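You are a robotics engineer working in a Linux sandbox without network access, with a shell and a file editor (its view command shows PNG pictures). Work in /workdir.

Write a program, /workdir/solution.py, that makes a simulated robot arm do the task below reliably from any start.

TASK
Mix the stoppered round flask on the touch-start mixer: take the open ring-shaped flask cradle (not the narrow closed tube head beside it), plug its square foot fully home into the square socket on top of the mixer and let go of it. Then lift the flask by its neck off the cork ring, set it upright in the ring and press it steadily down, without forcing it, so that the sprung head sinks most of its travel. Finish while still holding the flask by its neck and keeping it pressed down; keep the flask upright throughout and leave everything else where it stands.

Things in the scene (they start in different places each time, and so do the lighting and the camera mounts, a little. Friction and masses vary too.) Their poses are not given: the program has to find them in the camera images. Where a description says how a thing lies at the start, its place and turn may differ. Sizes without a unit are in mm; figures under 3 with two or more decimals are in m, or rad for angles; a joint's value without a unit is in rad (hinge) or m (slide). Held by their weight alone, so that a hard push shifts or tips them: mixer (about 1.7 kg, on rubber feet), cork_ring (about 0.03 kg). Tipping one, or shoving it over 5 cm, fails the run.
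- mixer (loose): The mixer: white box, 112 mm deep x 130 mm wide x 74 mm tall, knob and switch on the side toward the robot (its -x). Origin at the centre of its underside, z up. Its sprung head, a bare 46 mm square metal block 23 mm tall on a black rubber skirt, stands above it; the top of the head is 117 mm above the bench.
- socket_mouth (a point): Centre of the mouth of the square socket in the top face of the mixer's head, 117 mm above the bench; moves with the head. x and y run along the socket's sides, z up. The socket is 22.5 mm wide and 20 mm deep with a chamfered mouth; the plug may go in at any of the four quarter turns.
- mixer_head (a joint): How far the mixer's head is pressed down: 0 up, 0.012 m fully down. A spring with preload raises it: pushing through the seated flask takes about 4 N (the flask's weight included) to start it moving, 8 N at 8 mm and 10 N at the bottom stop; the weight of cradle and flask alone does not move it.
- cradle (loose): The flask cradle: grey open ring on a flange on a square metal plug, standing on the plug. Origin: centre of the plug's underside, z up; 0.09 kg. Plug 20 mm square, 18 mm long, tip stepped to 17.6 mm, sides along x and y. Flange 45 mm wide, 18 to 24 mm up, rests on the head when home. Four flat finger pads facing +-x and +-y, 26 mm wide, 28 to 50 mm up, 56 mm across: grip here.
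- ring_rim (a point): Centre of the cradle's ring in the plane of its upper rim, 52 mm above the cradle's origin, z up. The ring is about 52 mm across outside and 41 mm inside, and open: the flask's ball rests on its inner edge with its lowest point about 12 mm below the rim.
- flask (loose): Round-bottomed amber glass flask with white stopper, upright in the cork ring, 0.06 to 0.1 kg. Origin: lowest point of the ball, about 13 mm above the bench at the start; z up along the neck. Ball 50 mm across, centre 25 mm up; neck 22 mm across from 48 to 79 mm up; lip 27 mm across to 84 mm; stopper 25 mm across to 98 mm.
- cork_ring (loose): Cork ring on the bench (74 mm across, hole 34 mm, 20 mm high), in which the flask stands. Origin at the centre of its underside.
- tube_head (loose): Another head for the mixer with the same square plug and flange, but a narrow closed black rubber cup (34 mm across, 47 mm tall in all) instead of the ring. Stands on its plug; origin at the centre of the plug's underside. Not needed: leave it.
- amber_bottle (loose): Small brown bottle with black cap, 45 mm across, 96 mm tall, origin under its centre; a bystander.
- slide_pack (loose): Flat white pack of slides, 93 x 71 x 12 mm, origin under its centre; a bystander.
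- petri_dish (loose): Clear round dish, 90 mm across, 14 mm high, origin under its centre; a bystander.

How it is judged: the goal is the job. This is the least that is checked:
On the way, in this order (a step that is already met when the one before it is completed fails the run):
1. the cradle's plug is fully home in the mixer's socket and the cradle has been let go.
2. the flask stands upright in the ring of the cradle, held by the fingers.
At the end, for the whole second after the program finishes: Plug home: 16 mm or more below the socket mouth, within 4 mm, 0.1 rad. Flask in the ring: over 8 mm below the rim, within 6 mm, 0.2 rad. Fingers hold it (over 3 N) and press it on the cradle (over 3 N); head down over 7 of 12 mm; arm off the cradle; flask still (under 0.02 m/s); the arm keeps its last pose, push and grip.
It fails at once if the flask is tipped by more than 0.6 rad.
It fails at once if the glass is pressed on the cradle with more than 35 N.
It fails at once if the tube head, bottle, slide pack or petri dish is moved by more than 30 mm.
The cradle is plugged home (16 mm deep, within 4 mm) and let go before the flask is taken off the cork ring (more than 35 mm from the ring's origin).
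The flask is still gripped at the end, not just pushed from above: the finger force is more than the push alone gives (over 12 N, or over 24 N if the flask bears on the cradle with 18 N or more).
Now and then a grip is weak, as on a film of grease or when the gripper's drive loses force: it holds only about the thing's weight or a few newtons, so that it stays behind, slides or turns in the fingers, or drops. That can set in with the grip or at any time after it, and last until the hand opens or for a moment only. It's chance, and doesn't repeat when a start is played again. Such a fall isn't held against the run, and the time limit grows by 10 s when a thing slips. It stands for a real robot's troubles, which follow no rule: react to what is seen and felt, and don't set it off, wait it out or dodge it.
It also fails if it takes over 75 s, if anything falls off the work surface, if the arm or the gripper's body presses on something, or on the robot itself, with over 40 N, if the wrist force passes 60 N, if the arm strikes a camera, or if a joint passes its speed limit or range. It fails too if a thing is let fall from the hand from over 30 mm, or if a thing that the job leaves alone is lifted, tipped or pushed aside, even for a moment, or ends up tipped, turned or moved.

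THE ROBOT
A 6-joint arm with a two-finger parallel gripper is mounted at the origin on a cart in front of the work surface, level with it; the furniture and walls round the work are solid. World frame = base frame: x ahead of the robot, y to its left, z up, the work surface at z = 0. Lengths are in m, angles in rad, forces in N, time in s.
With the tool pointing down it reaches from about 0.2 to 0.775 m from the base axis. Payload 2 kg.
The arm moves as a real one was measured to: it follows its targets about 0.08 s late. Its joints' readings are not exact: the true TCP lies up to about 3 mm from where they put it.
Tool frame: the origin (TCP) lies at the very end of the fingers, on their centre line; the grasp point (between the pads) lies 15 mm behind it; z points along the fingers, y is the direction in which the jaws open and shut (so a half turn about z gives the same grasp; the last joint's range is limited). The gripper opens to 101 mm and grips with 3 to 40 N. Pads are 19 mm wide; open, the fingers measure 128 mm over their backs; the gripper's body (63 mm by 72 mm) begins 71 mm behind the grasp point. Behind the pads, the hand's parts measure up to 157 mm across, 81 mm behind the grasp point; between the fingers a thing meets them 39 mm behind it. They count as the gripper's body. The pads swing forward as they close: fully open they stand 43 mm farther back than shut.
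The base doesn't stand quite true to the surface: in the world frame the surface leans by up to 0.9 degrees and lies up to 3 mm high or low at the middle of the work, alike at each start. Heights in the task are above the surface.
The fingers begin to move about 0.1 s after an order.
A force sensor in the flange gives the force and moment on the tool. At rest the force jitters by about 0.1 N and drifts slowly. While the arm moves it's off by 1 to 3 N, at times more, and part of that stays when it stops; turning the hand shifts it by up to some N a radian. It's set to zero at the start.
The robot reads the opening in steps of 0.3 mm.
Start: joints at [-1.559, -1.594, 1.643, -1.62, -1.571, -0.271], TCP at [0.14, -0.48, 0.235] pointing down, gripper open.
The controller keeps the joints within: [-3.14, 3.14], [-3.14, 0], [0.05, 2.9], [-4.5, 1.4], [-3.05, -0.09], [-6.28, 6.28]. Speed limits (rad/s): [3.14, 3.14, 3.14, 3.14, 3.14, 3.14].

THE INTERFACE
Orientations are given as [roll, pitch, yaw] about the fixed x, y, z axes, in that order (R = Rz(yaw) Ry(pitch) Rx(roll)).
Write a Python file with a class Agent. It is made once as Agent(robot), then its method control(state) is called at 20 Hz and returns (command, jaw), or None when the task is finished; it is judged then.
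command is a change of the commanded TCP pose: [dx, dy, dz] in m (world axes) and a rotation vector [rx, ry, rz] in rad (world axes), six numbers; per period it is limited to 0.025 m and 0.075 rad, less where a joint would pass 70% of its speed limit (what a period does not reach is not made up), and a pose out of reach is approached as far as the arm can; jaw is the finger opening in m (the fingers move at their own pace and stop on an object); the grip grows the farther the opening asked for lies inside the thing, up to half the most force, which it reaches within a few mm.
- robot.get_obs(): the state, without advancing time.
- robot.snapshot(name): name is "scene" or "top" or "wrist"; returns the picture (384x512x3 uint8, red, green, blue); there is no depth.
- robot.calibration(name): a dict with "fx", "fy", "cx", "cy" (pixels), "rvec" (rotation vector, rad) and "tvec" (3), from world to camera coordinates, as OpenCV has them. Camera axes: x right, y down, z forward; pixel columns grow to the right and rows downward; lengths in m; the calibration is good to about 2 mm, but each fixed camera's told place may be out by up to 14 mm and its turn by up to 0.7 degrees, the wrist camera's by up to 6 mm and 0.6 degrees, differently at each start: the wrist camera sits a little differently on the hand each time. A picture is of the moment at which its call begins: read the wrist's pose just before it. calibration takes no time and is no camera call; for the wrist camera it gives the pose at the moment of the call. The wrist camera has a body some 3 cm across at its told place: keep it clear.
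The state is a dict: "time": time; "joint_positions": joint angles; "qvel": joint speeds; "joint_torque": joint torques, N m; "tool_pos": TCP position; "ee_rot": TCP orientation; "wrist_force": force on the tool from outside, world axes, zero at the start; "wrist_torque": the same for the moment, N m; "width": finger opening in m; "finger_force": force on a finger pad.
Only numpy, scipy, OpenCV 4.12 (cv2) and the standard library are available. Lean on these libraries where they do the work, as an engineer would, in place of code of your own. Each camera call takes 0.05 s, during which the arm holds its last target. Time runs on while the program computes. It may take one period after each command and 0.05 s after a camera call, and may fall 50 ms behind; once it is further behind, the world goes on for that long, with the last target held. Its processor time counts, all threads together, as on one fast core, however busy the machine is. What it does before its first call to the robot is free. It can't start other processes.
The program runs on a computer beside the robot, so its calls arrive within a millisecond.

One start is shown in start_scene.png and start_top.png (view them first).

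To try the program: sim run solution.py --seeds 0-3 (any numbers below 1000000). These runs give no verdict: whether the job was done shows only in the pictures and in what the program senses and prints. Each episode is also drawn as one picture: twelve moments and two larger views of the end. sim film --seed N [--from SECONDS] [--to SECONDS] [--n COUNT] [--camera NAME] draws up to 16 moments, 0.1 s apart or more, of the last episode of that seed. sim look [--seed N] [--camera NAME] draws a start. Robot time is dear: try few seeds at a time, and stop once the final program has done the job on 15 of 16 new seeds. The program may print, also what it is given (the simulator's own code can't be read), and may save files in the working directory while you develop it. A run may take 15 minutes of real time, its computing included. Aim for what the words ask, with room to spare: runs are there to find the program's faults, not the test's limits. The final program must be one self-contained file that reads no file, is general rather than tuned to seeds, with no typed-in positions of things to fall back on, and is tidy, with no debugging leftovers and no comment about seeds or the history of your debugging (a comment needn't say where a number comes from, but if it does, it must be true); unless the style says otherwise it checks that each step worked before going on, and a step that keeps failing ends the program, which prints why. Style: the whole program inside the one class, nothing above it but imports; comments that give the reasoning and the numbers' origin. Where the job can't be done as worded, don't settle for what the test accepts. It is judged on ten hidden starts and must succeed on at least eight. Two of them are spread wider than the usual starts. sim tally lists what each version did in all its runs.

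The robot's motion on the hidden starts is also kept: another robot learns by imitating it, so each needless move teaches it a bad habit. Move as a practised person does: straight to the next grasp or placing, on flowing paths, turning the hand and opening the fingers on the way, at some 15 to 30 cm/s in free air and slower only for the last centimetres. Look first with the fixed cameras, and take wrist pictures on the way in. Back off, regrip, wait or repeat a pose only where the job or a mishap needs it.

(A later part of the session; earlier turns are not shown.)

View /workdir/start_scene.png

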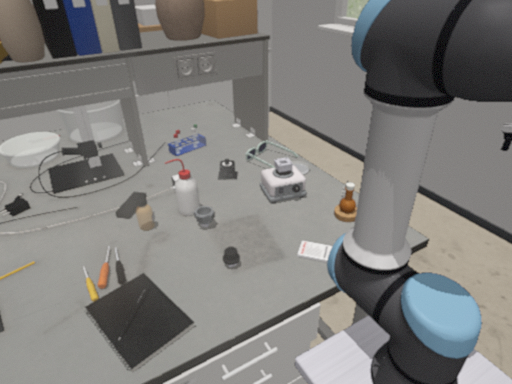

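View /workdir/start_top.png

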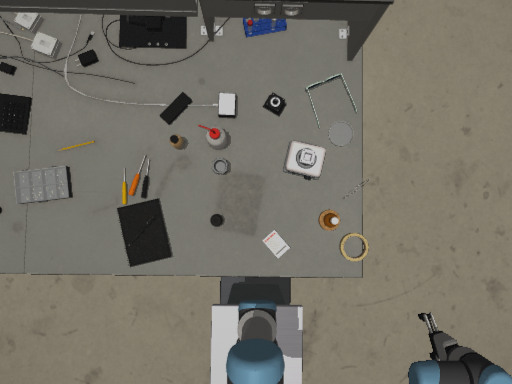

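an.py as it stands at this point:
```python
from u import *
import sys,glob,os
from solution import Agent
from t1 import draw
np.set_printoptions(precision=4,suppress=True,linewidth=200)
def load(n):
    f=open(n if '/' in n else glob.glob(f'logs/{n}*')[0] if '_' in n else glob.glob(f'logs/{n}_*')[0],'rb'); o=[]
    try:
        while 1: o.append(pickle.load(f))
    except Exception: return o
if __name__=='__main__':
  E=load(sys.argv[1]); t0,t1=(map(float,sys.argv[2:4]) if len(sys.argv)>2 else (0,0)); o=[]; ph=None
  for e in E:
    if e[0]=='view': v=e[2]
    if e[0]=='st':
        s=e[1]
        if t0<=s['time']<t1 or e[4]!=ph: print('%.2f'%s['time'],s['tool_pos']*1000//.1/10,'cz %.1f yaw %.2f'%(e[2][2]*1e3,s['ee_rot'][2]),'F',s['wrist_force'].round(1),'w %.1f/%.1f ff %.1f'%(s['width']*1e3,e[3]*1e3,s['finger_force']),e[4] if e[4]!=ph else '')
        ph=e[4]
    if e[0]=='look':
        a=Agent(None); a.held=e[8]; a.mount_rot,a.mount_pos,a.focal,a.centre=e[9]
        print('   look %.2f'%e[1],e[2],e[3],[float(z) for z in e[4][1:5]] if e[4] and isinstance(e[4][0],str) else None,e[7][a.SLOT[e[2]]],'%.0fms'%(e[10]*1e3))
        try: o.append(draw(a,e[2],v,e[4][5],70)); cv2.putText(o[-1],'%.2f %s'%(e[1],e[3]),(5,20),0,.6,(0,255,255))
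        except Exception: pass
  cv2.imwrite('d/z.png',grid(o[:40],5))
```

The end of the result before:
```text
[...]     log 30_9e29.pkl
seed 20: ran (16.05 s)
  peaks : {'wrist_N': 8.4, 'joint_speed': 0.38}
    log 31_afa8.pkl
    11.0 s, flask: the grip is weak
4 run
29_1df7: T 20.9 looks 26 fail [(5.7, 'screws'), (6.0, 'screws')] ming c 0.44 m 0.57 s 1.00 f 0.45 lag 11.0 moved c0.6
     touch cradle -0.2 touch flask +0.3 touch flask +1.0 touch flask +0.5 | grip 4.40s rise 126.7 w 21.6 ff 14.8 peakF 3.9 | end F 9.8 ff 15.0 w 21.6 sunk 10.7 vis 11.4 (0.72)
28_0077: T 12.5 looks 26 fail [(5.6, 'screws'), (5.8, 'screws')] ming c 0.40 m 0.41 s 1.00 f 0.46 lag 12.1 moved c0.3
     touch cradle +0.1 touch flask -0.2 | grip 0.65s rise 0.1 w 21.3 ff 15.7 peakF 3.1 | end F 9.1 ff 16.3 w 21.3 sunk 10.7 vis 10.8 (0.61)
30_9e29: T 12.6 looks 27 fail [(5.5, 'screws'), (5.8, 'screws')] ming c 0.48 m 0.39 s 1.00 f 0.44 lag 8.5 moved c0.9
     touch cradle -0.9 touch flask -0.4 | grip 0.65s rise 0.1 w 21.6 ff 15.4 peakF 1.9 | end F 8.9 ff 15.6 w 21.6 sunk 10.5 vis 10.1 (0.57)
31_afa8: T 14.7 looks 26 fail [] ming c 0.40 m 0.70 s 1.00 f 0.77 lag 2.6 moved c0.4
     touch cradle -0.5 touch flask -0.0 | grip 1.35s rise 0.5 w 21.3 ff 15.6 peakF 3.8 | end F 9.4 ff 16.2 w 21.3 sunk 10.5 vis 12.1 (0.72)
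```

```bash
cd /workdir; python3 an.py 29 8.5 21 | awk '$1>8.5 || $1=="look"&&$2>7.4' | awk 'NR%2==0 || /_|look/' | cut -c1-140; python3 an.py 31 10 11.6 | awk '$1>10&&$1<11.6'| cut -c1-140
```

View /workdir/d/z2.png

```text
   look 2.75 cradle True [0.4, 0.48, 77.0, 41.0] [ 0.5448  0.1784 -0.     -0.      0.0002 -0.2136] 131ms
   look 2.75 cradle True [0.42, 0.67, 94.0, 41.0] [0.5444 0.1766 0.     0.0007 0.0004 0.5883] 131ms
   look 3.10 cradle True [0.53, 0.7, 125.0, 8.0] [ 0.5443  0.1759 -0.0006 -0.0004  0.0011 -0.9822] 56ms
   look 3.10 cradle True [0.42, 0.49, 125.0, 8.0] [ 0.5449  0.176  -0.      0.0005  0.0008 -0.1953] 56ms
   look 3.35 cradle True [0.56, 0.82, 112.0, 7.0] [ 0.5445  0.1756 -0.0005 -0.0007  0.0012 -0.9898] 40ms
   look 3.35 cradle True [0.38, 0.44, 126.0, 7.0] [ 0.5447  0.1757 -0.0007  0.0001  0.0013 -0.1958] 38ms
   look 4.35 cradle True [0.56, 0.87, 94.0, 21.0] [-0.0014  0.     -0.0198 -0.0005  0.0246 -0.    ] 83ms
   look 4.35 cradle True [0.56, 0.83, 94.0, 12.0] [ 0.0002  0.     -0.019  -0.0008  0.0021 -0.0001] 46ms
   look 4.85 cradle True [0.56, 0.84, 94.0, 21.0] [-0.0013  0.0001 -0.0197 -0.0015  0.0245 -0.0005] 91ms
   look 4.85 cradle True [0.56, 0.78, 94.0, 12.0] [ 0.      0.     -0.0192 -0.0021  0.0019 -0.001 ] 42ms
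   look 5.70 mixer True [0.53, 0.65, 55.0, 32.0] [ 0.4993 -0.1429  0.1166 -0.0001  0.     -2.0411] 122ms
   look 5.70 screws False [0.23, 0.5, 8.0, 8.0] [ 0.4993 -0.1429  0.1166 -0.0001  0.     -2.0411] 58ms
   look 5.95 mixer True [0.59, 0.57, 65.0, 9.0] [ 0.4993 -0.1431  0.1167 -0.0001  0.0001 -2.0378] 87ms
   look 5.95 screws False [0.31, 0.88, 8.0, 8.0] [ 0.4993 -0.1431  0.1167 -0.0001  0.0001 -2.0378] 39ms
   look 6.25 cradle True [0.62, 0.85, 94.0, 21.0] [-0.0007 -0.     -0.0193 -0.0019  0.0129 -0.0011] 75ms
   look 6.25 cradle True [0.63, 0.86, 94.0, 12.0] [ 0.     -0.     -0.019  -0.0019  0.0008 -0.0012] 39ms
   look 6.25 mixer True [0.75, 0.88, 51.0, 9.0] [ 0.4996 -0.1426  0.1169 -0.0001  0.0001 -2.0366] 71ms
   look 6.25 screws True [0.59, 1.0, 4.0, 8.0] [ 0.4999 -0.1421  0.1176 -0.0003 -0.0008 -2.0468] 31ms
   look 7.35 cradle True [0.66, 0.83, 112.0, 26.0] [ 0.4999 -0.1418  0.0989 -0.0044  0.0064 -2.048 ] 75ms
   look 7.95 flask True [0.49, 0.45, 58.0, 21.0] [ 0.3695 -0.225   0.0129  0.0011  0.0003 -0.0167] 44ms
   look 8.30 flask True [0.64, 0.53, 70.0, 7.0] [ 0.3704 -0.2244  0.0133  0.0026  0.0004  0.064 ] 40ms
8.55 [ 375.8 -218.7  158.2] cz 126.9 yaw -2.05 F [-1.4 -0.7  1.8] w 38.9/39.0 ff 0.0 
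   look 8.65 flask True [0.68, 0.91, 70.0, 7.0] [ 0.3712 -0.2238  0.0135  0.0047 -0.0003  0.054 ] 42ms
8.75 [ 368.8 -222.8  112.8] cz 90.0 yaw -2.05 F [-2.   0.9  1.8] w 38.9/39.0 ff 0.0 
8.85 [ 369.8 -223.3   94.7] cz 74.1 yaw -2.05 F [-1.2  0.   1.4] w 38.9/39.0 ff 0.0 
8.95 [ 370.  -223.    77.1] cz 65.1 yaw -2.05 F [-1.7  0.   0.1] w 38.9/39.0 ff 0.0 
9.05 [ 370.2 -222.9   66.3] cz 61.1 yaw -2.05 F [-1.5  0.4  0.3] w 38.9/39.0 ff 0.0 
9.15 [ 370.4 -223.    61.3] cz 59.5 yaw -2.05 F [-0.9 -0.1  0.5] w 38.9/39.0 ff 0.0 
9.25 [ 370.4 -223.    59. ] cz 59.4 yaw -2.05 F [-1.3  0.2  0.4] w 38.9/29.0 ff 0.0 _mix_flask/_grip_flask/_wait
9.30 [ 370.5 -223.    58.6] cz 59.4 yaw -2.05 F [-1.   0.6  0.7] w 38.9/27.5 ff 0.0 _mix_flask/_grip_flask
9.35 [ 370.5 -223.1   58.5] cz 59.4 yaw -2.05 F [-0.7  0.6  0.7] w 38.9/26.0 ff 0.0 
9.45 [ 370.5 -223.1   58.6] cz 59.4 yaw -2.05 F [-1.   0.7  0.7] w 28.1/23.0 ff 0.0 
9.55 [ 370.5 -223.1   58.6] cz 59.4 yaw -2.05 F [-1.2  1.   1. ] w 24.7/20.0 ff 0.4 
9.65 [ 370.6 -223.2   58.7] cz 59.7 yaw -2.05 F [-1.   1.1  3.9] w 22.4/17.0 ff 11.2 
9.75 [ 370.6 -223.2   59. ] cz 59.7 yaw -2.05 F [-1.5  1.2  2.9] w 22.2/15.5 ff 14.5 _mix_flask/_grip_flask/_fingers_settled
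9.85 [ 370.6 -223.2   59. ] cz 59.7 yaw -2.05 F [-1.3  1.1  3. ] w 22.2/15.5 ff 14.5 
9.95 [ 370.6 -223.2   59. ] cz 61.5 yaw -2.05 F [-1.4  1.   2.9] w 22.2/15.5 ff 14.5 _mix_flask/_carry/_travel
10.05 [ 370.4 -222.9   60. ] cz 70.2 yaw -2.05 F [-1.1  0.7 -1.5] w 22.2/15.5 ff 15.6 
   look 10.15 flask True [0.63, 1.0, 45.0, 20.0] [ 0.0004  0.0001 -0.0471 -0.0005  0.0055  0.    ] 52ms
   look 10.15 flask True [0.68, 1.0, 45.0, 12.0] [ 0.0005  0.0001 -0.0476 -0.0007  0.0007  0.    ] 47ms
10.15 [ 370.2 -222.7   66.9] cz 86.0 yaw -2.05 F [-0.4  0.8 -1.5] w 22.2/15.5 ff 15.6 
10.30 [ 370.  -222.5   81.6] cz 108.7 yaw -2.05 F [-0.8 -0.2 -3. ] w 22.2/15.5 ff 15.6 
10.40 [ 369.9 -222.4  101.8] cz 137.0 yaw -2.05 F [-0.7 -0.  -1.9] w 22.2/15.5 ff 15.6 
10.50 [ 370.3 -222.   128.8] cz 165.5 yaw -2.05 F [-0.   0.7 -1.9] w 22.2/15.5 ff 15.6 
10.60 [ 372.4 -220.1  157.4] cz 192.9 yaw -2.05 F [-1.   0.1 -1. ] w 22.2/15.5 ff 15.6 
   look 10.65 flask True [0.74, 0.98, 45.0, 20.0] [ 0.0008  0.0002 -0.0464 -0.0008  0.0062  0.    ] 44ms
   look 10.65 flask True [0.71, 0.98, 45.0, 12.0] [ 0.0009  0.0002 -0.0468 -0.0007  0.001   0.    ] 44ms
10.75 [ 379.3 -215.5  191.4] cz 216.8 yaw -2.05 F [-2.2 -0.7 -2.4] w 22.2/15.5 ff 15.6 
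10.85 [ 387.6 -209.   210. ] cz 232.5 yaw -2.05 F [-2.7 -1.1 -1.1] w 22.2/15.5 ff 15.6 
10.95 [ 403.7 -198.8  228. ] cz 238.5 yaw -2.05 F [-1.4 -0.5  0.2] w 22.2/15.5 ff 15.6 
11.05 [ 424.7 -185.3  236.7] cz 237.9 yaw -2.05 F [-1.8 -0.3  1.1] w 22.2/15.5 ff 15.6 
11.15 [ 448.  -170.4  237.5] cz 234.7 yaw -2.05 F [-1.6  1.4 -0.9] w 22.2/15.5 ff 15.6 
11.25 [ 470.5 -156.   235. ] cz 228.2 yaw -2.05 F [-0.9 -0.3 -1. ] w 22.2/15.5 ff 15.6 
11.35 [ 487.6 -145.1  229.3] cz 218.0 yaw -2.05 F [-0.3  1.2  0.3] w 22.2/15.5 ff 15.6 
11.45 [ 496.4 -139.6  219.7] cz 203.3 yaw -2.05 F [-0.7  1.   0.4] w 22.2/15.5 ff 15.6 
11.55 [ 498.  -138.7  206.3] cz 194.9 yaw -2.05 F [-1.5  0.8 -1.5] w 22.2/15.5 ff 15.6 
11.65 [ 498.  -138.7  196.1] cz 190.9 yaw -2.05 F [-0.8  0.2 -1. ] w 22.2/15.5 ff 15.6 
11.75 [ 498.1 -138.9  191.2] cz 186.9 yaw -2.05 F [-0.6  0.2 -0.2] w 22.2/15.5 ff 15.6 
11.85 [ 498.2 -139.   187.2] cz 182.9 yaw -2.05 F [-1.5  0.1  0.1] w 22.2/15.5 ff 15.5 
11.90 [ 498.3 -139.1  185.4] cz 181.9 yaw -2.05 F [-1.3  0.9  4.6] w 22.2/15.5 ff 14.2 _mix_flask/_press/_slide
11.95 [ 498.4 -139.1  183.6] cz 180.9 yaw -2.05 F [-1.3  1.1  5.2] w 22.2/15.5 ff 13.8 
12.05 [ 498.5 -139.2  181.2] cz 178.9 yaw -2.05 F [-1.6  1.3  6.3] w 22.2/15.5 ff 13.4 
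12.15 [ 498.6 -139.3  179.3] cz 176.9 yaw -2.05 F [-1.5  0.9  7.7] w 22.2/15.5 ff 13.1 
12.20 [ 498.6 -139.3  178.4] cz 176.9 yaw -2.05 F [-1.6  0.7  7.9] w 22.2/15.5 ff 12.9 _mix_flask/_press/_wait
12.25 [ 498.6 -139.3  177.5] cz 176.9 yaw -2.05 F [-1.6  0.8  7.8] w 22.2/15.5 ff 12.8 
12.35 [ 498.7 -139.3  176.9] cz 176.9 yaw -2.05 F [-1.4  0.7  8.4] w 22.2/15.5 ff 12.7 
12.45 [ 498.7 -139.3  176.9] cz 176.9 yaw -2.05 F [-1.6  0.9  8.3] w 22.2/15.5 ff 12.7 
12.50 [ 498.7 -139.3  176.9] cz 177.9 yaw -2.05 F [-1.5  0.8  7.9] w 22.2/15.5 ff 12.7 _mix_flask/_press/_slide
12.55 [ 498.6 -139.3  177. ] cz 178.9 yaw -2.05 F [-1.5  0.9  7.7] w 22.2/15.5 ff 12.9 
12.65 [ 498.6 -139.3  178.4] cz 180.9 yaw -2.05 F [-1.9  1.2  6.4] w 22.2/15.5 ff 13.1 
12.75 [ 498.6 -139.2  180.3] cz 182.9 yaw -2.05 F [-1.4  0.8  5.4] w 22.2/15.5 ff 13.4 
12.85 [ 498.5 -139.2  182.2] cz 184.9 yaw -2.05 F [-1.6  1.2  4.3] w 22.2/15.5 ff 13.7 
12.95 [ 498.5 -139.1  184.1] cz 186.9 yaw -2.05 F [-1.5  0.9  3.1] w 22.2/15.5 ff 14.1 
13.05 [ 498.4 -139.1  186.1] cz 188.9 yaw -2.05 F [-0.8  0.7  2.6] w 22.2/15.5 ff 14.4 
13.10 [ 498.3 -139.   186.9] cz 188.9 yaw -2.05 F [-1.   0.7 -0.6] w 22.2/31.0 ff 15.6 _mix_flask/_let_go/_fingers_settled
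13.15 [ 498.2 -139.   187.7] cz 188.9 yaw -2.05 F [-1.   0.8 -0.5] w 22.2/31.0 ff 15.6 
13.25 [ 498.2 -139.   188.2] cz 188.9 yaw -2.05 F [-1.7  0.7 -0.2] w 27.3/31.0 ff 0.1 
13.30 [ 498.3 -139.   188.3] cz 188.9 yaw -2.05 F [-1.3  0.7  0.1] w 31.0/29.0 ff 0.0 _mix_flask/_grip_flask/_wait
13.35 [ 498.2 -139.   188.3] cz 188.9 yaw -2.05 F [-1.3  0.6 -0.3] w 31.0/27.5 ff 0.0 _mix_flask/_grip_flask
13.45 [ 498.2 -139.   188.3] cz 188.9 yaw -2.05 F [-1.2  0.9 -0.1] w 29.0/24.5 ff 0.0 
13.55 [ 498.3 -139.   188.3] cz 188.9 yaw -2.05 F [-1.4  0.7  0.8] w 26.1/21.5 ff 3.9 
13.65 [ 498.3 -139.   188.4] cz 188.9 yaw -2.05 F [-1.4  0.9  1.1] w 25.3/18.5 ff 17.4 
13.75 [ 498.3 -139.   188.4] cz 188.9 yaw -2.05 F [-1.6  0.5  1.1] w 25.3/15.5 ff 17.4 
13.80 [ 498.3 -139.   188.4] cz 188.9 yaw -2.05 F [-1.6  0.7  0.9] w 25.3/15.5 ff 17.4 _mix_flask/_grip_flask/_fingers_settled
13.85 [ 498.3 -139.   188.4] cz 188.9 yaw -2.05 F [-1.4  0.7  0.7] w 25.3/15.5 ff 17.4 
13.95 [ 498.3 -139.   188.4] cz 188.9 yaw -2.05 F [-1.6  0.8  0.9] w 25.3/31.0 ff 17.5 
14.05 [ 498.3 -139.   188.4] cz 188.9 yaw -2.05 F [-1.8  0.7  0.9] w 25.3/31.0 ff 17.5 
14.15 [ 498.2 -139.   188.4] cz 188.1 yaw -2.05 F [-1.2  0.4 -0.1] w 31.0/31.0 ff 0.0 _mix_flask/_grip_flask/_slide
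14.25 [ 498.3 -139.   187.9] cz 186.4 yaw -2.05 F [-1.2  0.7  0.3] w 31.0/31.0 ff 0.0 
14.30 [ 498.3 -139.   187.1] cz 186.4 yaw -2.05 F [-1.4  0.8  0.1] w 31.0/31.0 ff 0.0 _mix_flask/_grip_flask/_wait
14.35 [ 498.3 -139.   186.3] cz 186.4 yaw -2.05 F [-1.4  1.  -0.3] w 31.0/31.0 ff 0.0 
14.45 [ 498.2 -139.   185.8] cz 186.4 yaw -2.05 F [-1.3  0.4  0.5] w 31.0/29.0 ff 0.0 
14.50 [ 498.3 -139.   185.8] cz 186.4 yaw -2.05 F [-1.5  0.4  0.5] w 31.0/27.5 ff 0.0 _mix_flask/_grip_flask
14.55 [ 498.3 -139.   185.8] cz 186.4 yaw -2.05 F [-1.3  0.3  0.6] w 31.0/26.0 ff 0.0 
14.65 [ 498.3 -139.   185.8] cz 186.4 yaw -2.05 F [-1.2  0.5  0.6] w 27.5/23.0 ff 0.0 
14.75 [ 498.3 -139.   185.8] cz 186.4 yaw -2.05 F [-1.3  0.7  0.6] w 24.4/20.0 ff 0.3 
14.85 [ 498.4 -139.1  186. ] cz 186.6 yaw -2.05 F [-1.8  0.7  3.4] w 22.4/17.0 ff 10.8 
14.95 [ 498.4 -139.1  186.2] cz 186.6 yaw -2.05 F [-1.6  0.7  2.6] w 22.2/15.5 ff 14.4 _mix_flask/_grip_flask/_fingers_settled
15.05 [ 498.3 -139.1  186.2] cz 186.6 yaw -2.05 F [-1.6  0.6  2.5] w 22.2/15.5 ff 14.4 
15.15 [ 498.3 -139.1  186.2] cz 187.6 yaw -2.05 F [-1.7  0.7  2.6] w 22.2/15.5 ff 14.4 _mix_flask/_slide
15.25 [ 498.2 -139.   186.7] cz 189.6 yaw -2.05 F [-1.3  0.7 -0.9] w 22.2/15.5 ff 15.4 
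15.35 [ 498.2 -139.   188.4] cz 191.6 yaw -2.05 F [-1.4  0.7 -1. ] w 22.2/15.5 ff 15.6 
15.40 [ 498.2 -138.9  189.4] cz 191.6 yaw -2.05 F [-1.2  0.4 -0.9] w 22.2/15.5 ff 15.6 _mix_flask/_wait
15.45 [ 498.2 -139.   190.4] cz 191.6 yaw -2.05 F [-1.3  0.1 -0.7] w 22.2/15.5 ff 15.5 
15.55 [ 498.2 -139.   191. ] cz 190.9 yaw -2.05 F [-1.3  0.7 -0.9] w 22.2/15.5 ff 15.6 _mix_flask/_press/_creep/_slide
15.65 [ 498.2 -139.   190.5] cz 189.5 yaw -2.05 F [-0.7  0.9 -0.6] w 22.2/15.5 ff 15.5 
15.75 [ 498.2 -139.   189.2] cz 188.1 yaw -2.05 F [-0.8 -0.2 -0.5] w 22.2/15.5 ff 15.6 
15.85 [ 498.2 -139.   187.8] cz 186.7 yaw -2.05 F [-1.3  0.2 -0. ] w 22.2/15.5 ff 15.6 
15.95 [ 498.2 -139.   186.4] cz 185.3 yaw -2.05 F [-0.7  0.7  1.8] w 22.2/15.5 ff 14.9 
16.00 [ 498.4 -139.1  185.9] cz 184.3 yaw -2.05 F [-1.1  1.   3.8] w 22.2/15.5 ff 14.2 _mix_flask/_press/_slide
16.05 [ 498.4 -139.1  185.3] cz 183.3 yaw -2.05 F [-1.6  1.2  4.5] w 22.2/15.5 ff 14.1 
16.15 [ 498.5 -139.2  183.6] cz 181.3 yaw -2.05 F [-1.4  0.8  5.2] w 22.2/15.5 ff 13.8 
16.25 [ 498.5 -139.2  181.7] cz 179.3 yaw -2.05 F [-1.3  0.7  5.7] w 22.2/15.5 ff 13.5 
16.35 [ 498.6 -139.2  179.7] cz 177.3 yaw -2.05 F [-1.1  0.9  7.4] w 22.2/15.5 ff 13.1 
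16.40 [ 498.6 -139.3  178.8] cz 177.3 yaw -2.05 F [-1.5  1.1  7.1] w 22.2/15.5 ff 13.0 _mix_flask/_press/_wait
16.45 [ 498.6 -139.3  177.9] cz 177.3 yaw -2.05 F [-1.7  1.2  7.1] w 22.2/15.5 ff 12.8 
16.55 [ 498.6 -139.3  177.3] cz 177.3 yaw -2.05 F [-1.8  0.8  7.8] w 22.2/15.5 ff 12.7 
16.65 [ 498.7 -139.3  177.3] cz 177.3 yaw -2.05 F [-1.8  0.8  7.5] w 22.2/15.5 ff 12.8 
16.70 [ 498.7 -139.3  177.3] cz 178.3 yaw -2.05 F [-1.8  0.9  7.6] w 22.2/15.5 ff 12.8 _mix_flask/_press/_slide
16.75 [ 498.6 -139.3  177.4] cz 179.3 yaw -2.05 F [-1.7  0.7  6.8] w 22.2/15.5 ff 12.9 
16.85 [ 498.6 -139.2  178.8] cz 181.3 yaw -2.05 F [-1.8  1.3  6.6] w 22.2/15.5 ff 13.1 
16.95 [ 498.5 -139.2  180.7] cz 183.3 yaw -2.05 F [-1.7  0.8  5. ] w 22.2/15.5 ff 13.5 
17.05 [ 498.5 -139.2  182.6] cz 185.3 yaw -2.05 F [-1.7  0.7  4.4] w 22.2/15.5 ff 13.8 
17.15 [ 498.4 -139.1  184.6] cz 187.3 yaw -2.05 F [-1.3  0.1  3.2] w 22.2/15.5 ff 14.1 
17.25 [ 498.3 -139.   186.4] cz 188.3 yaw -2.05 F [-1.3  0.2 -0.7] w 21.9/31.0 ff 15.3 _mix_flask/_let_go/_fingers_settled
17.35 [ 498.3 -139.   187.6] cz 188.3 yaw -2.05 F [-1.5  0.3 -1.3] w 21.9/31.0 ff 15.6 
17.45 [ 498.3 -139.   187.7] cz 188.3 yaw -2.05 F [-1.3 -0.  -0.7] w 31.0/29.0 ff 0.0 _mix_flask/_grip_flask/_wait
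17.50 [ 498.2 -139.   187.7] cz 188.3 yaw -2.05 F [-1.4  0.2 -0.8] w 31.0/27.5 ff 0.0 _mix_flask/_grip_flask
17.55 [ 498.2 -139.   187.7] cz 188.3 yaw -2.05 F [-1.   0.4 -0.4] w 31.0/26.0 ff 0.0 
17.65 [ 498.2 -139.   187.7] cz 188.3 yaw -2.05 F [-1.   0.4 -0.6] w 27.5/23.0 ff 0.0 
17.75 [ 498.3 -139.   187.8] cz 188.4 yaw -2.05 F [-1.3  0.5  1.2] w 25.3/20.0 ff 13.1 
17.85 [ 498.3 -139.   187.9] cz 188.5 yaw -2.05 F [-1.6  0.5  0.4] w 25.0/17.0 ff 17.5 
17.95 [ 498.3 -139.   188. ] cz 188.5 yaw -2.05 F [-1.2  0.4 -0.1] w 25.0/15.5 ff 17.6 _mix_flask/_grip_flask/_fingers_settled
18.05 [ 498.2 -139.   187.9] cz 188.5 yaw -2.05 F [-1.3  0.4  0.1] w 25.0/15.5 ff 17.6 
18.15 [ 498.2 -139.   187.9] cz 188.5 yaw -2.05 F [-1.4  0.3 -0.2] w 25.0/31.0 ff 17.6 
18.25 [ 498.2 -139.   187.9] cz 188.5 yaw -2.05 F [-1.1  0.5 -0.5] w 29.8/31.0 ff 0.0 
18.30 [ 498.2 -139.   187.9] cz 187.6 yaw -2.05 F [-1.   0.5 -0.4] w 31.0/31.0 ff 0.0 _mix_flask/_grip_flask/_slide
18.35 [ 498.3 -139.   187.9] cz 186.8 yaw -2.05 F [-1.   0.2 -0.4] w 31.0/31.0 ff 0.0 
18.45 [ 498.3 -139.   186.7] cz 186.0 yaw -2.05 F [-1.7  0.4 -0.7] w 31.0/31.0 ff 0.0 _mix_flask/_grip_flask/_wait
18.55 [ 498.2 -139.   185.5] cz 186.0 yaw -2.05 F [-1.   0.4 -0. ] w 31.0/31.0 ff 0.0 
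18.65 [ 498.3 -139.   185.4] cz 186.0 yaw -2.05 F [-0.9  0.8  0.2] w 31.0/27.5 ff 0.0 _mix_flask/_grip_flask
18.75 [ 498.3 -139.   185.4] cz 186.0 yaw -2.05 F [-1.2  0.5  0.4] w 29.0/24.5 ff 0.0 
18.85 [ 498.3 -139.   185.4] cz 186.0 yaw -2.05 F [-1.   0.6  0. ] w 26.1/21.5 ff 0.0 
18.95 [ 498.3 -139.   185.4] cz 186.1 yaw -2.05 F [-1.   0.7  1.4] w 23.3/18.5 ff 2.1 
19.05 [ 498.4 -139.1  185.7] cz 186.1 yaw -2.05 F [-1.4  0.8  1.9] w 21.6/15.5 ff 14.8 
19.10 [ 498.4 -139.1  185.7] cz 186.1 yaw -2.05 F [-1.2  0.4  1.8] w 21.6/15.5 ff 14.8 _mix_flask/_grip_flask/_fingers_settled
19.15 [ 498.4 -139.1  185.7] cz 186.1 yaw -2.05 F [-1.2  0.8  2. ] w 21.6/15.5 ff 14.8 
19.25 [ 498.3 -139.1  185.7] cz 186.1 yaw -2.05 F [-1.4  0.5  1.9] w 21.6/15.5 ff 14.8 
19.30 [ 498.3 -139.1  185.7] cz 187.1 yaw -2.05 F [-1.3  0.8  2.1] w 21.6/15.5 ff 14.8 _mix_flask/_slide
19.35 [ 498.3 -139.   185.7] cz 188.1 yaw -2.05 F [-1.4  0.5  0.9] w 21.6/15.5 ff 14.8 
19.45 [ 498.2 -139.   187. ] cz 190.1 yaw -2.05 F [-1.6  0.7 -1. ] w 21.6/15.5 ff 14.8 
19.55 [ 498.2 -139.   188.9] cz 191.1 yaw -2.05 F [-1.5  0.2 -0.8] w 21.6/15.5 ff 14.8 _mix_flask/_wait
19.65 [ 498.2 -139.   190.3] cz 191.1 yaw -2.05 F [-0.6  0.3 -0.8] w 21.6/15.5 ff 14.8 
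19.70 [ 498.2 -139.   190.5] cz 190.4 yaw -2.05 F [-0.8  0.3 -1.3] w 21.6/15.5 ff 14.8 _mix_flask/_press/_creep/_slide
19.75 [ 498.2 -139.   190.4] cz 189.7 yaw -2.05 F [-1.   0.1 -1. ] w 21.6/15.5 ff 14.8 
19.85 [ 498.2 -139.   189.4] cz 188.3 yaw -2.05 F [-1.   0.  -1.1] w 21.6/15.5 ff 14.8 
19.95 [ 498.2 -139.   188. ] cz 186.9 yaw -2.05 F [-0.9  0.2 -0.8] w 21.6/15.5 ff 14.8 
20.05 [ 498.2 -139.   186.6] cz 185.5 yaw -2.05 F [-1.   0.2 -0.4] w 21.6/15.5 ff 14.8 
20.15 [ 498.4 -139.1  185.4] cz 183.8 yaw -2.05 F [-1.3  0.7  3.7] w 21.6/15.5 ff 14.9 _mix_flask/_press/_slide
20.25 [ 498.4 -139.1  184. ] cz 181.8 yaw -2.05 F [-1.5  1.5  4.8] w 21.6/15.5 ff 14.9 
20.35 [ 498.5 -139.2  182.1] cz 179.8 yaw -2.05 F [-2.   1.   5.7] w 21.6/15.5 ff 14.9 
20.45 [ 498.5 -139.2  180.2] cz 177.8 yaw -2.05 F [-1.9  0.5  6.3] w 21.6/15.5 ff 14.9 
20.55 [ 498.6 -139.3  178.2] cz 175.8 yaw -2.05 F [-2.3  0.8  7.8] w 21.6/15.5 ff 14.9 
20.65 [ 498.6 -139.3  176.3] cz 174.9 yaw -2.05 F [-2.6  0.8  8.3] w 21.6/15.5 ff 15.0 _mix_flask/_press/_wait
20.75 [ 498.6 -139.3  175.1] cz 174.9 yaw -2.05 F [-2.4  1.2  8.7] w 21.6/15.5 ff 15.0 
20.85 [ 498.6 -139.3  175. ] cz 174.9 yaw -2.05 F [-2.7  1.4  9.1] w 21.6/15.5 ff 15.0 
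20.95 [ 498.6 -139.3  175. ] cz 174.9 yaw -2.05 F [-2.8  1.4  9. ] w 21.6/15.5 ff 15.0 
10.05 [ 425.  -166.9   72.4] cz 62.3 yaw -1.16 F [ 0.1  0.8 -0.5] w 38.9/39.0 ff 0.0 
10.10 [ 425.  -166.9   66.8] cz 60.3 yaw -1.16 F [-0.3 -0.5 -0.8] w 38.9/39.0 ff 0.0 
10.15 [ 425.  -167.    62.9] cz 58.4 yaw -1.16 F [-1.2  0.6 -0.6] w 38.9/39.0 ff 0.0 
10.20 [ 425.1 -167.    60.4] cz 57.9 yaw -1.16 F [-0.3  0.3 -0.5] w 38.9/39.0 ff 0.0 
10.25 [ 425.2 -167.1   58.5] cz 57.5 yaw -1.16 F [-0.6 -0.2  0.1] w 38.9/39.0 ff 0.0 
10.30 [ 425.2 -167.1   57.4] cz 57.5 yaw -1.16 F [-0.4 -0.4  0.1] w 38.9/29.0 ff 0.0 _mix_flask/_grip_flask/_wait
10.35 [ 425.2 -167.1   56.7] cz 57.5 yaw -1.16 F [-0.6 -0.1  0.5] w 38.9/27.5 ff 0.0 _mix_flask/_grip_flask
10.40 [ 425.3 -167.1   56.5] cz 57.5 yaw -1.16 F [-0.6  0.2  0.7] w 38.9/26.0 ff 0.0 
10.45 [ 425.3 -167.2   56.5] cz 57.5 yaw -1.16 F [-0.5  0.2  0.5] w 34.1/24.5 ff 0.0 
10.50 [ 425.3 -167.2   56.5] cz 57.5 yaw -1.16 F [-0.4  0.1  0.4] w 28.1/23.0 ff 0.0 
10.55 [ 425.3 -167.2   56.5] cz 57.5 yaw -1.16 F [-0.5  0.1  0.6] w 26.1/21.5 ff 0.0 
10.60 [ 425.3 -167.2   56.5] cz 57.5 yaw -1.16 F [-0.7 -0.   0.9] w 24.7/20.0 ff 0.8 
10.65 [ 425.4 -167.3   56.6] cz 58.0 yaw -1.16 F [-1.2  0.2  2.9] w 23.3/18.5 ff 3.1 
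10.70 [ 425.4 -167.3   56.8] cz 58.0 yaw -1.16 F [-1.4  0.4  3.8] w 22.2/17.0 ff 6.3 
10.75 [ 425.4 -167.3   57. ] cz 58.0 yaw -1.16 F [-1.3  0.1  1.9] w 21.3/15.5 ff 15.6 
10.80 [ 425.3 -167.3   57.1] cz 58.0 yaw -1.16 F [-1.4  0.   1.5] w 21.3/15.5 ff 15.5 _mix_flask/_grip_flask/_fingers_settled
10.85 [ 425.3 -167.3   57.1] cz 58.0 yaw -1.16 F [-1.  -0.2  1.4] w 21.3/15.5 ff 15.5 
10.90 [ 425.4 -167.3   57.1] cz 58.0 yaw -1.16 F [-1.4 -0.1  2. ] w 21.9/15.5 ff 9.6 
10.95 [ 425.4 -167.3   57.1] cz 58.0 yaw -1.16 F [-1.  -0.   1.9] w 22.2/15.5 ff 4.3 
11.00 [ 425.4 -167.3   57.1] cz 58.0 yaw -1.16 F [-1.  -0.2  1.7] w 22.2/31.0 ff 4.0 _mix_flask/_let_go/_fingers_settled
11.05 [ 425.4 -167.3   57.1] cz 58.0 yaw -1.16 F [-1.2  0.1  1.8] w 22.4/31.0 ff 3.9 
11.10 [ 425.4 -167.3   57.1] cz 58.0 yaw -1.16 F [-1.2 -0.2  1.8] w 22.4/31.0 ff 3.8 
11.15 [ 425.3 -167.2   57.1] cz 58.0 yaw -1.16 F [-0.7  0.   0.5] w 27.3/31.0 ff 0.0 
11.20 [ 425.3 -167.2   57.1] cz 58.0 yaw -1.16 F [-0.8  0.2  0.7] w 31.0/29.0 ff 0.0 _mix_flask/_grip_flask/_wait
11.25 [ 425.3 -167.2   57. ] cz 58.0 yaw -1.16 F [-1.   0.2  0.7] w 31.0/27.5 ff 0.0 _mix_flask/_grip_flask
11.30 [ 425.3 -167.2   57. ] cz 58.0 yaw -1.16 F [-0.9  0.1  0.4] w 31.0/26.0 ff 0.0 
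11.35 [ 425.3 -167.2   57. ] cz 58.0 yaw -1.16 F [-0.7  0.   0.6] w 29.0/24.5 ff 0.0 
11.40 [ 425.3 -167.2   57. ] cz 58.0 yaw -1.16 F [-0.8  0.   0.5] w 27.5/23.0 ff 0.0 
11.45 [ 425.3 -167.2   57. ] cz 58.0 yaw -1.16 F [-0.8  0.2  0.7] w 26.1/21.5 ff 0.0 
11.50 [ 425.3 -167.2   57. ] cz 58.0 yaw -1.16 F [-0.7  0.2  0.3] w 24.4/20.0 ff 0.0 
11.55 [ 425.3 -167.2   57.1] cz 58.0 yaw -1.16 F [-1.1 -0.1  1.6] w 23.0/18.5 ff 1.3
```

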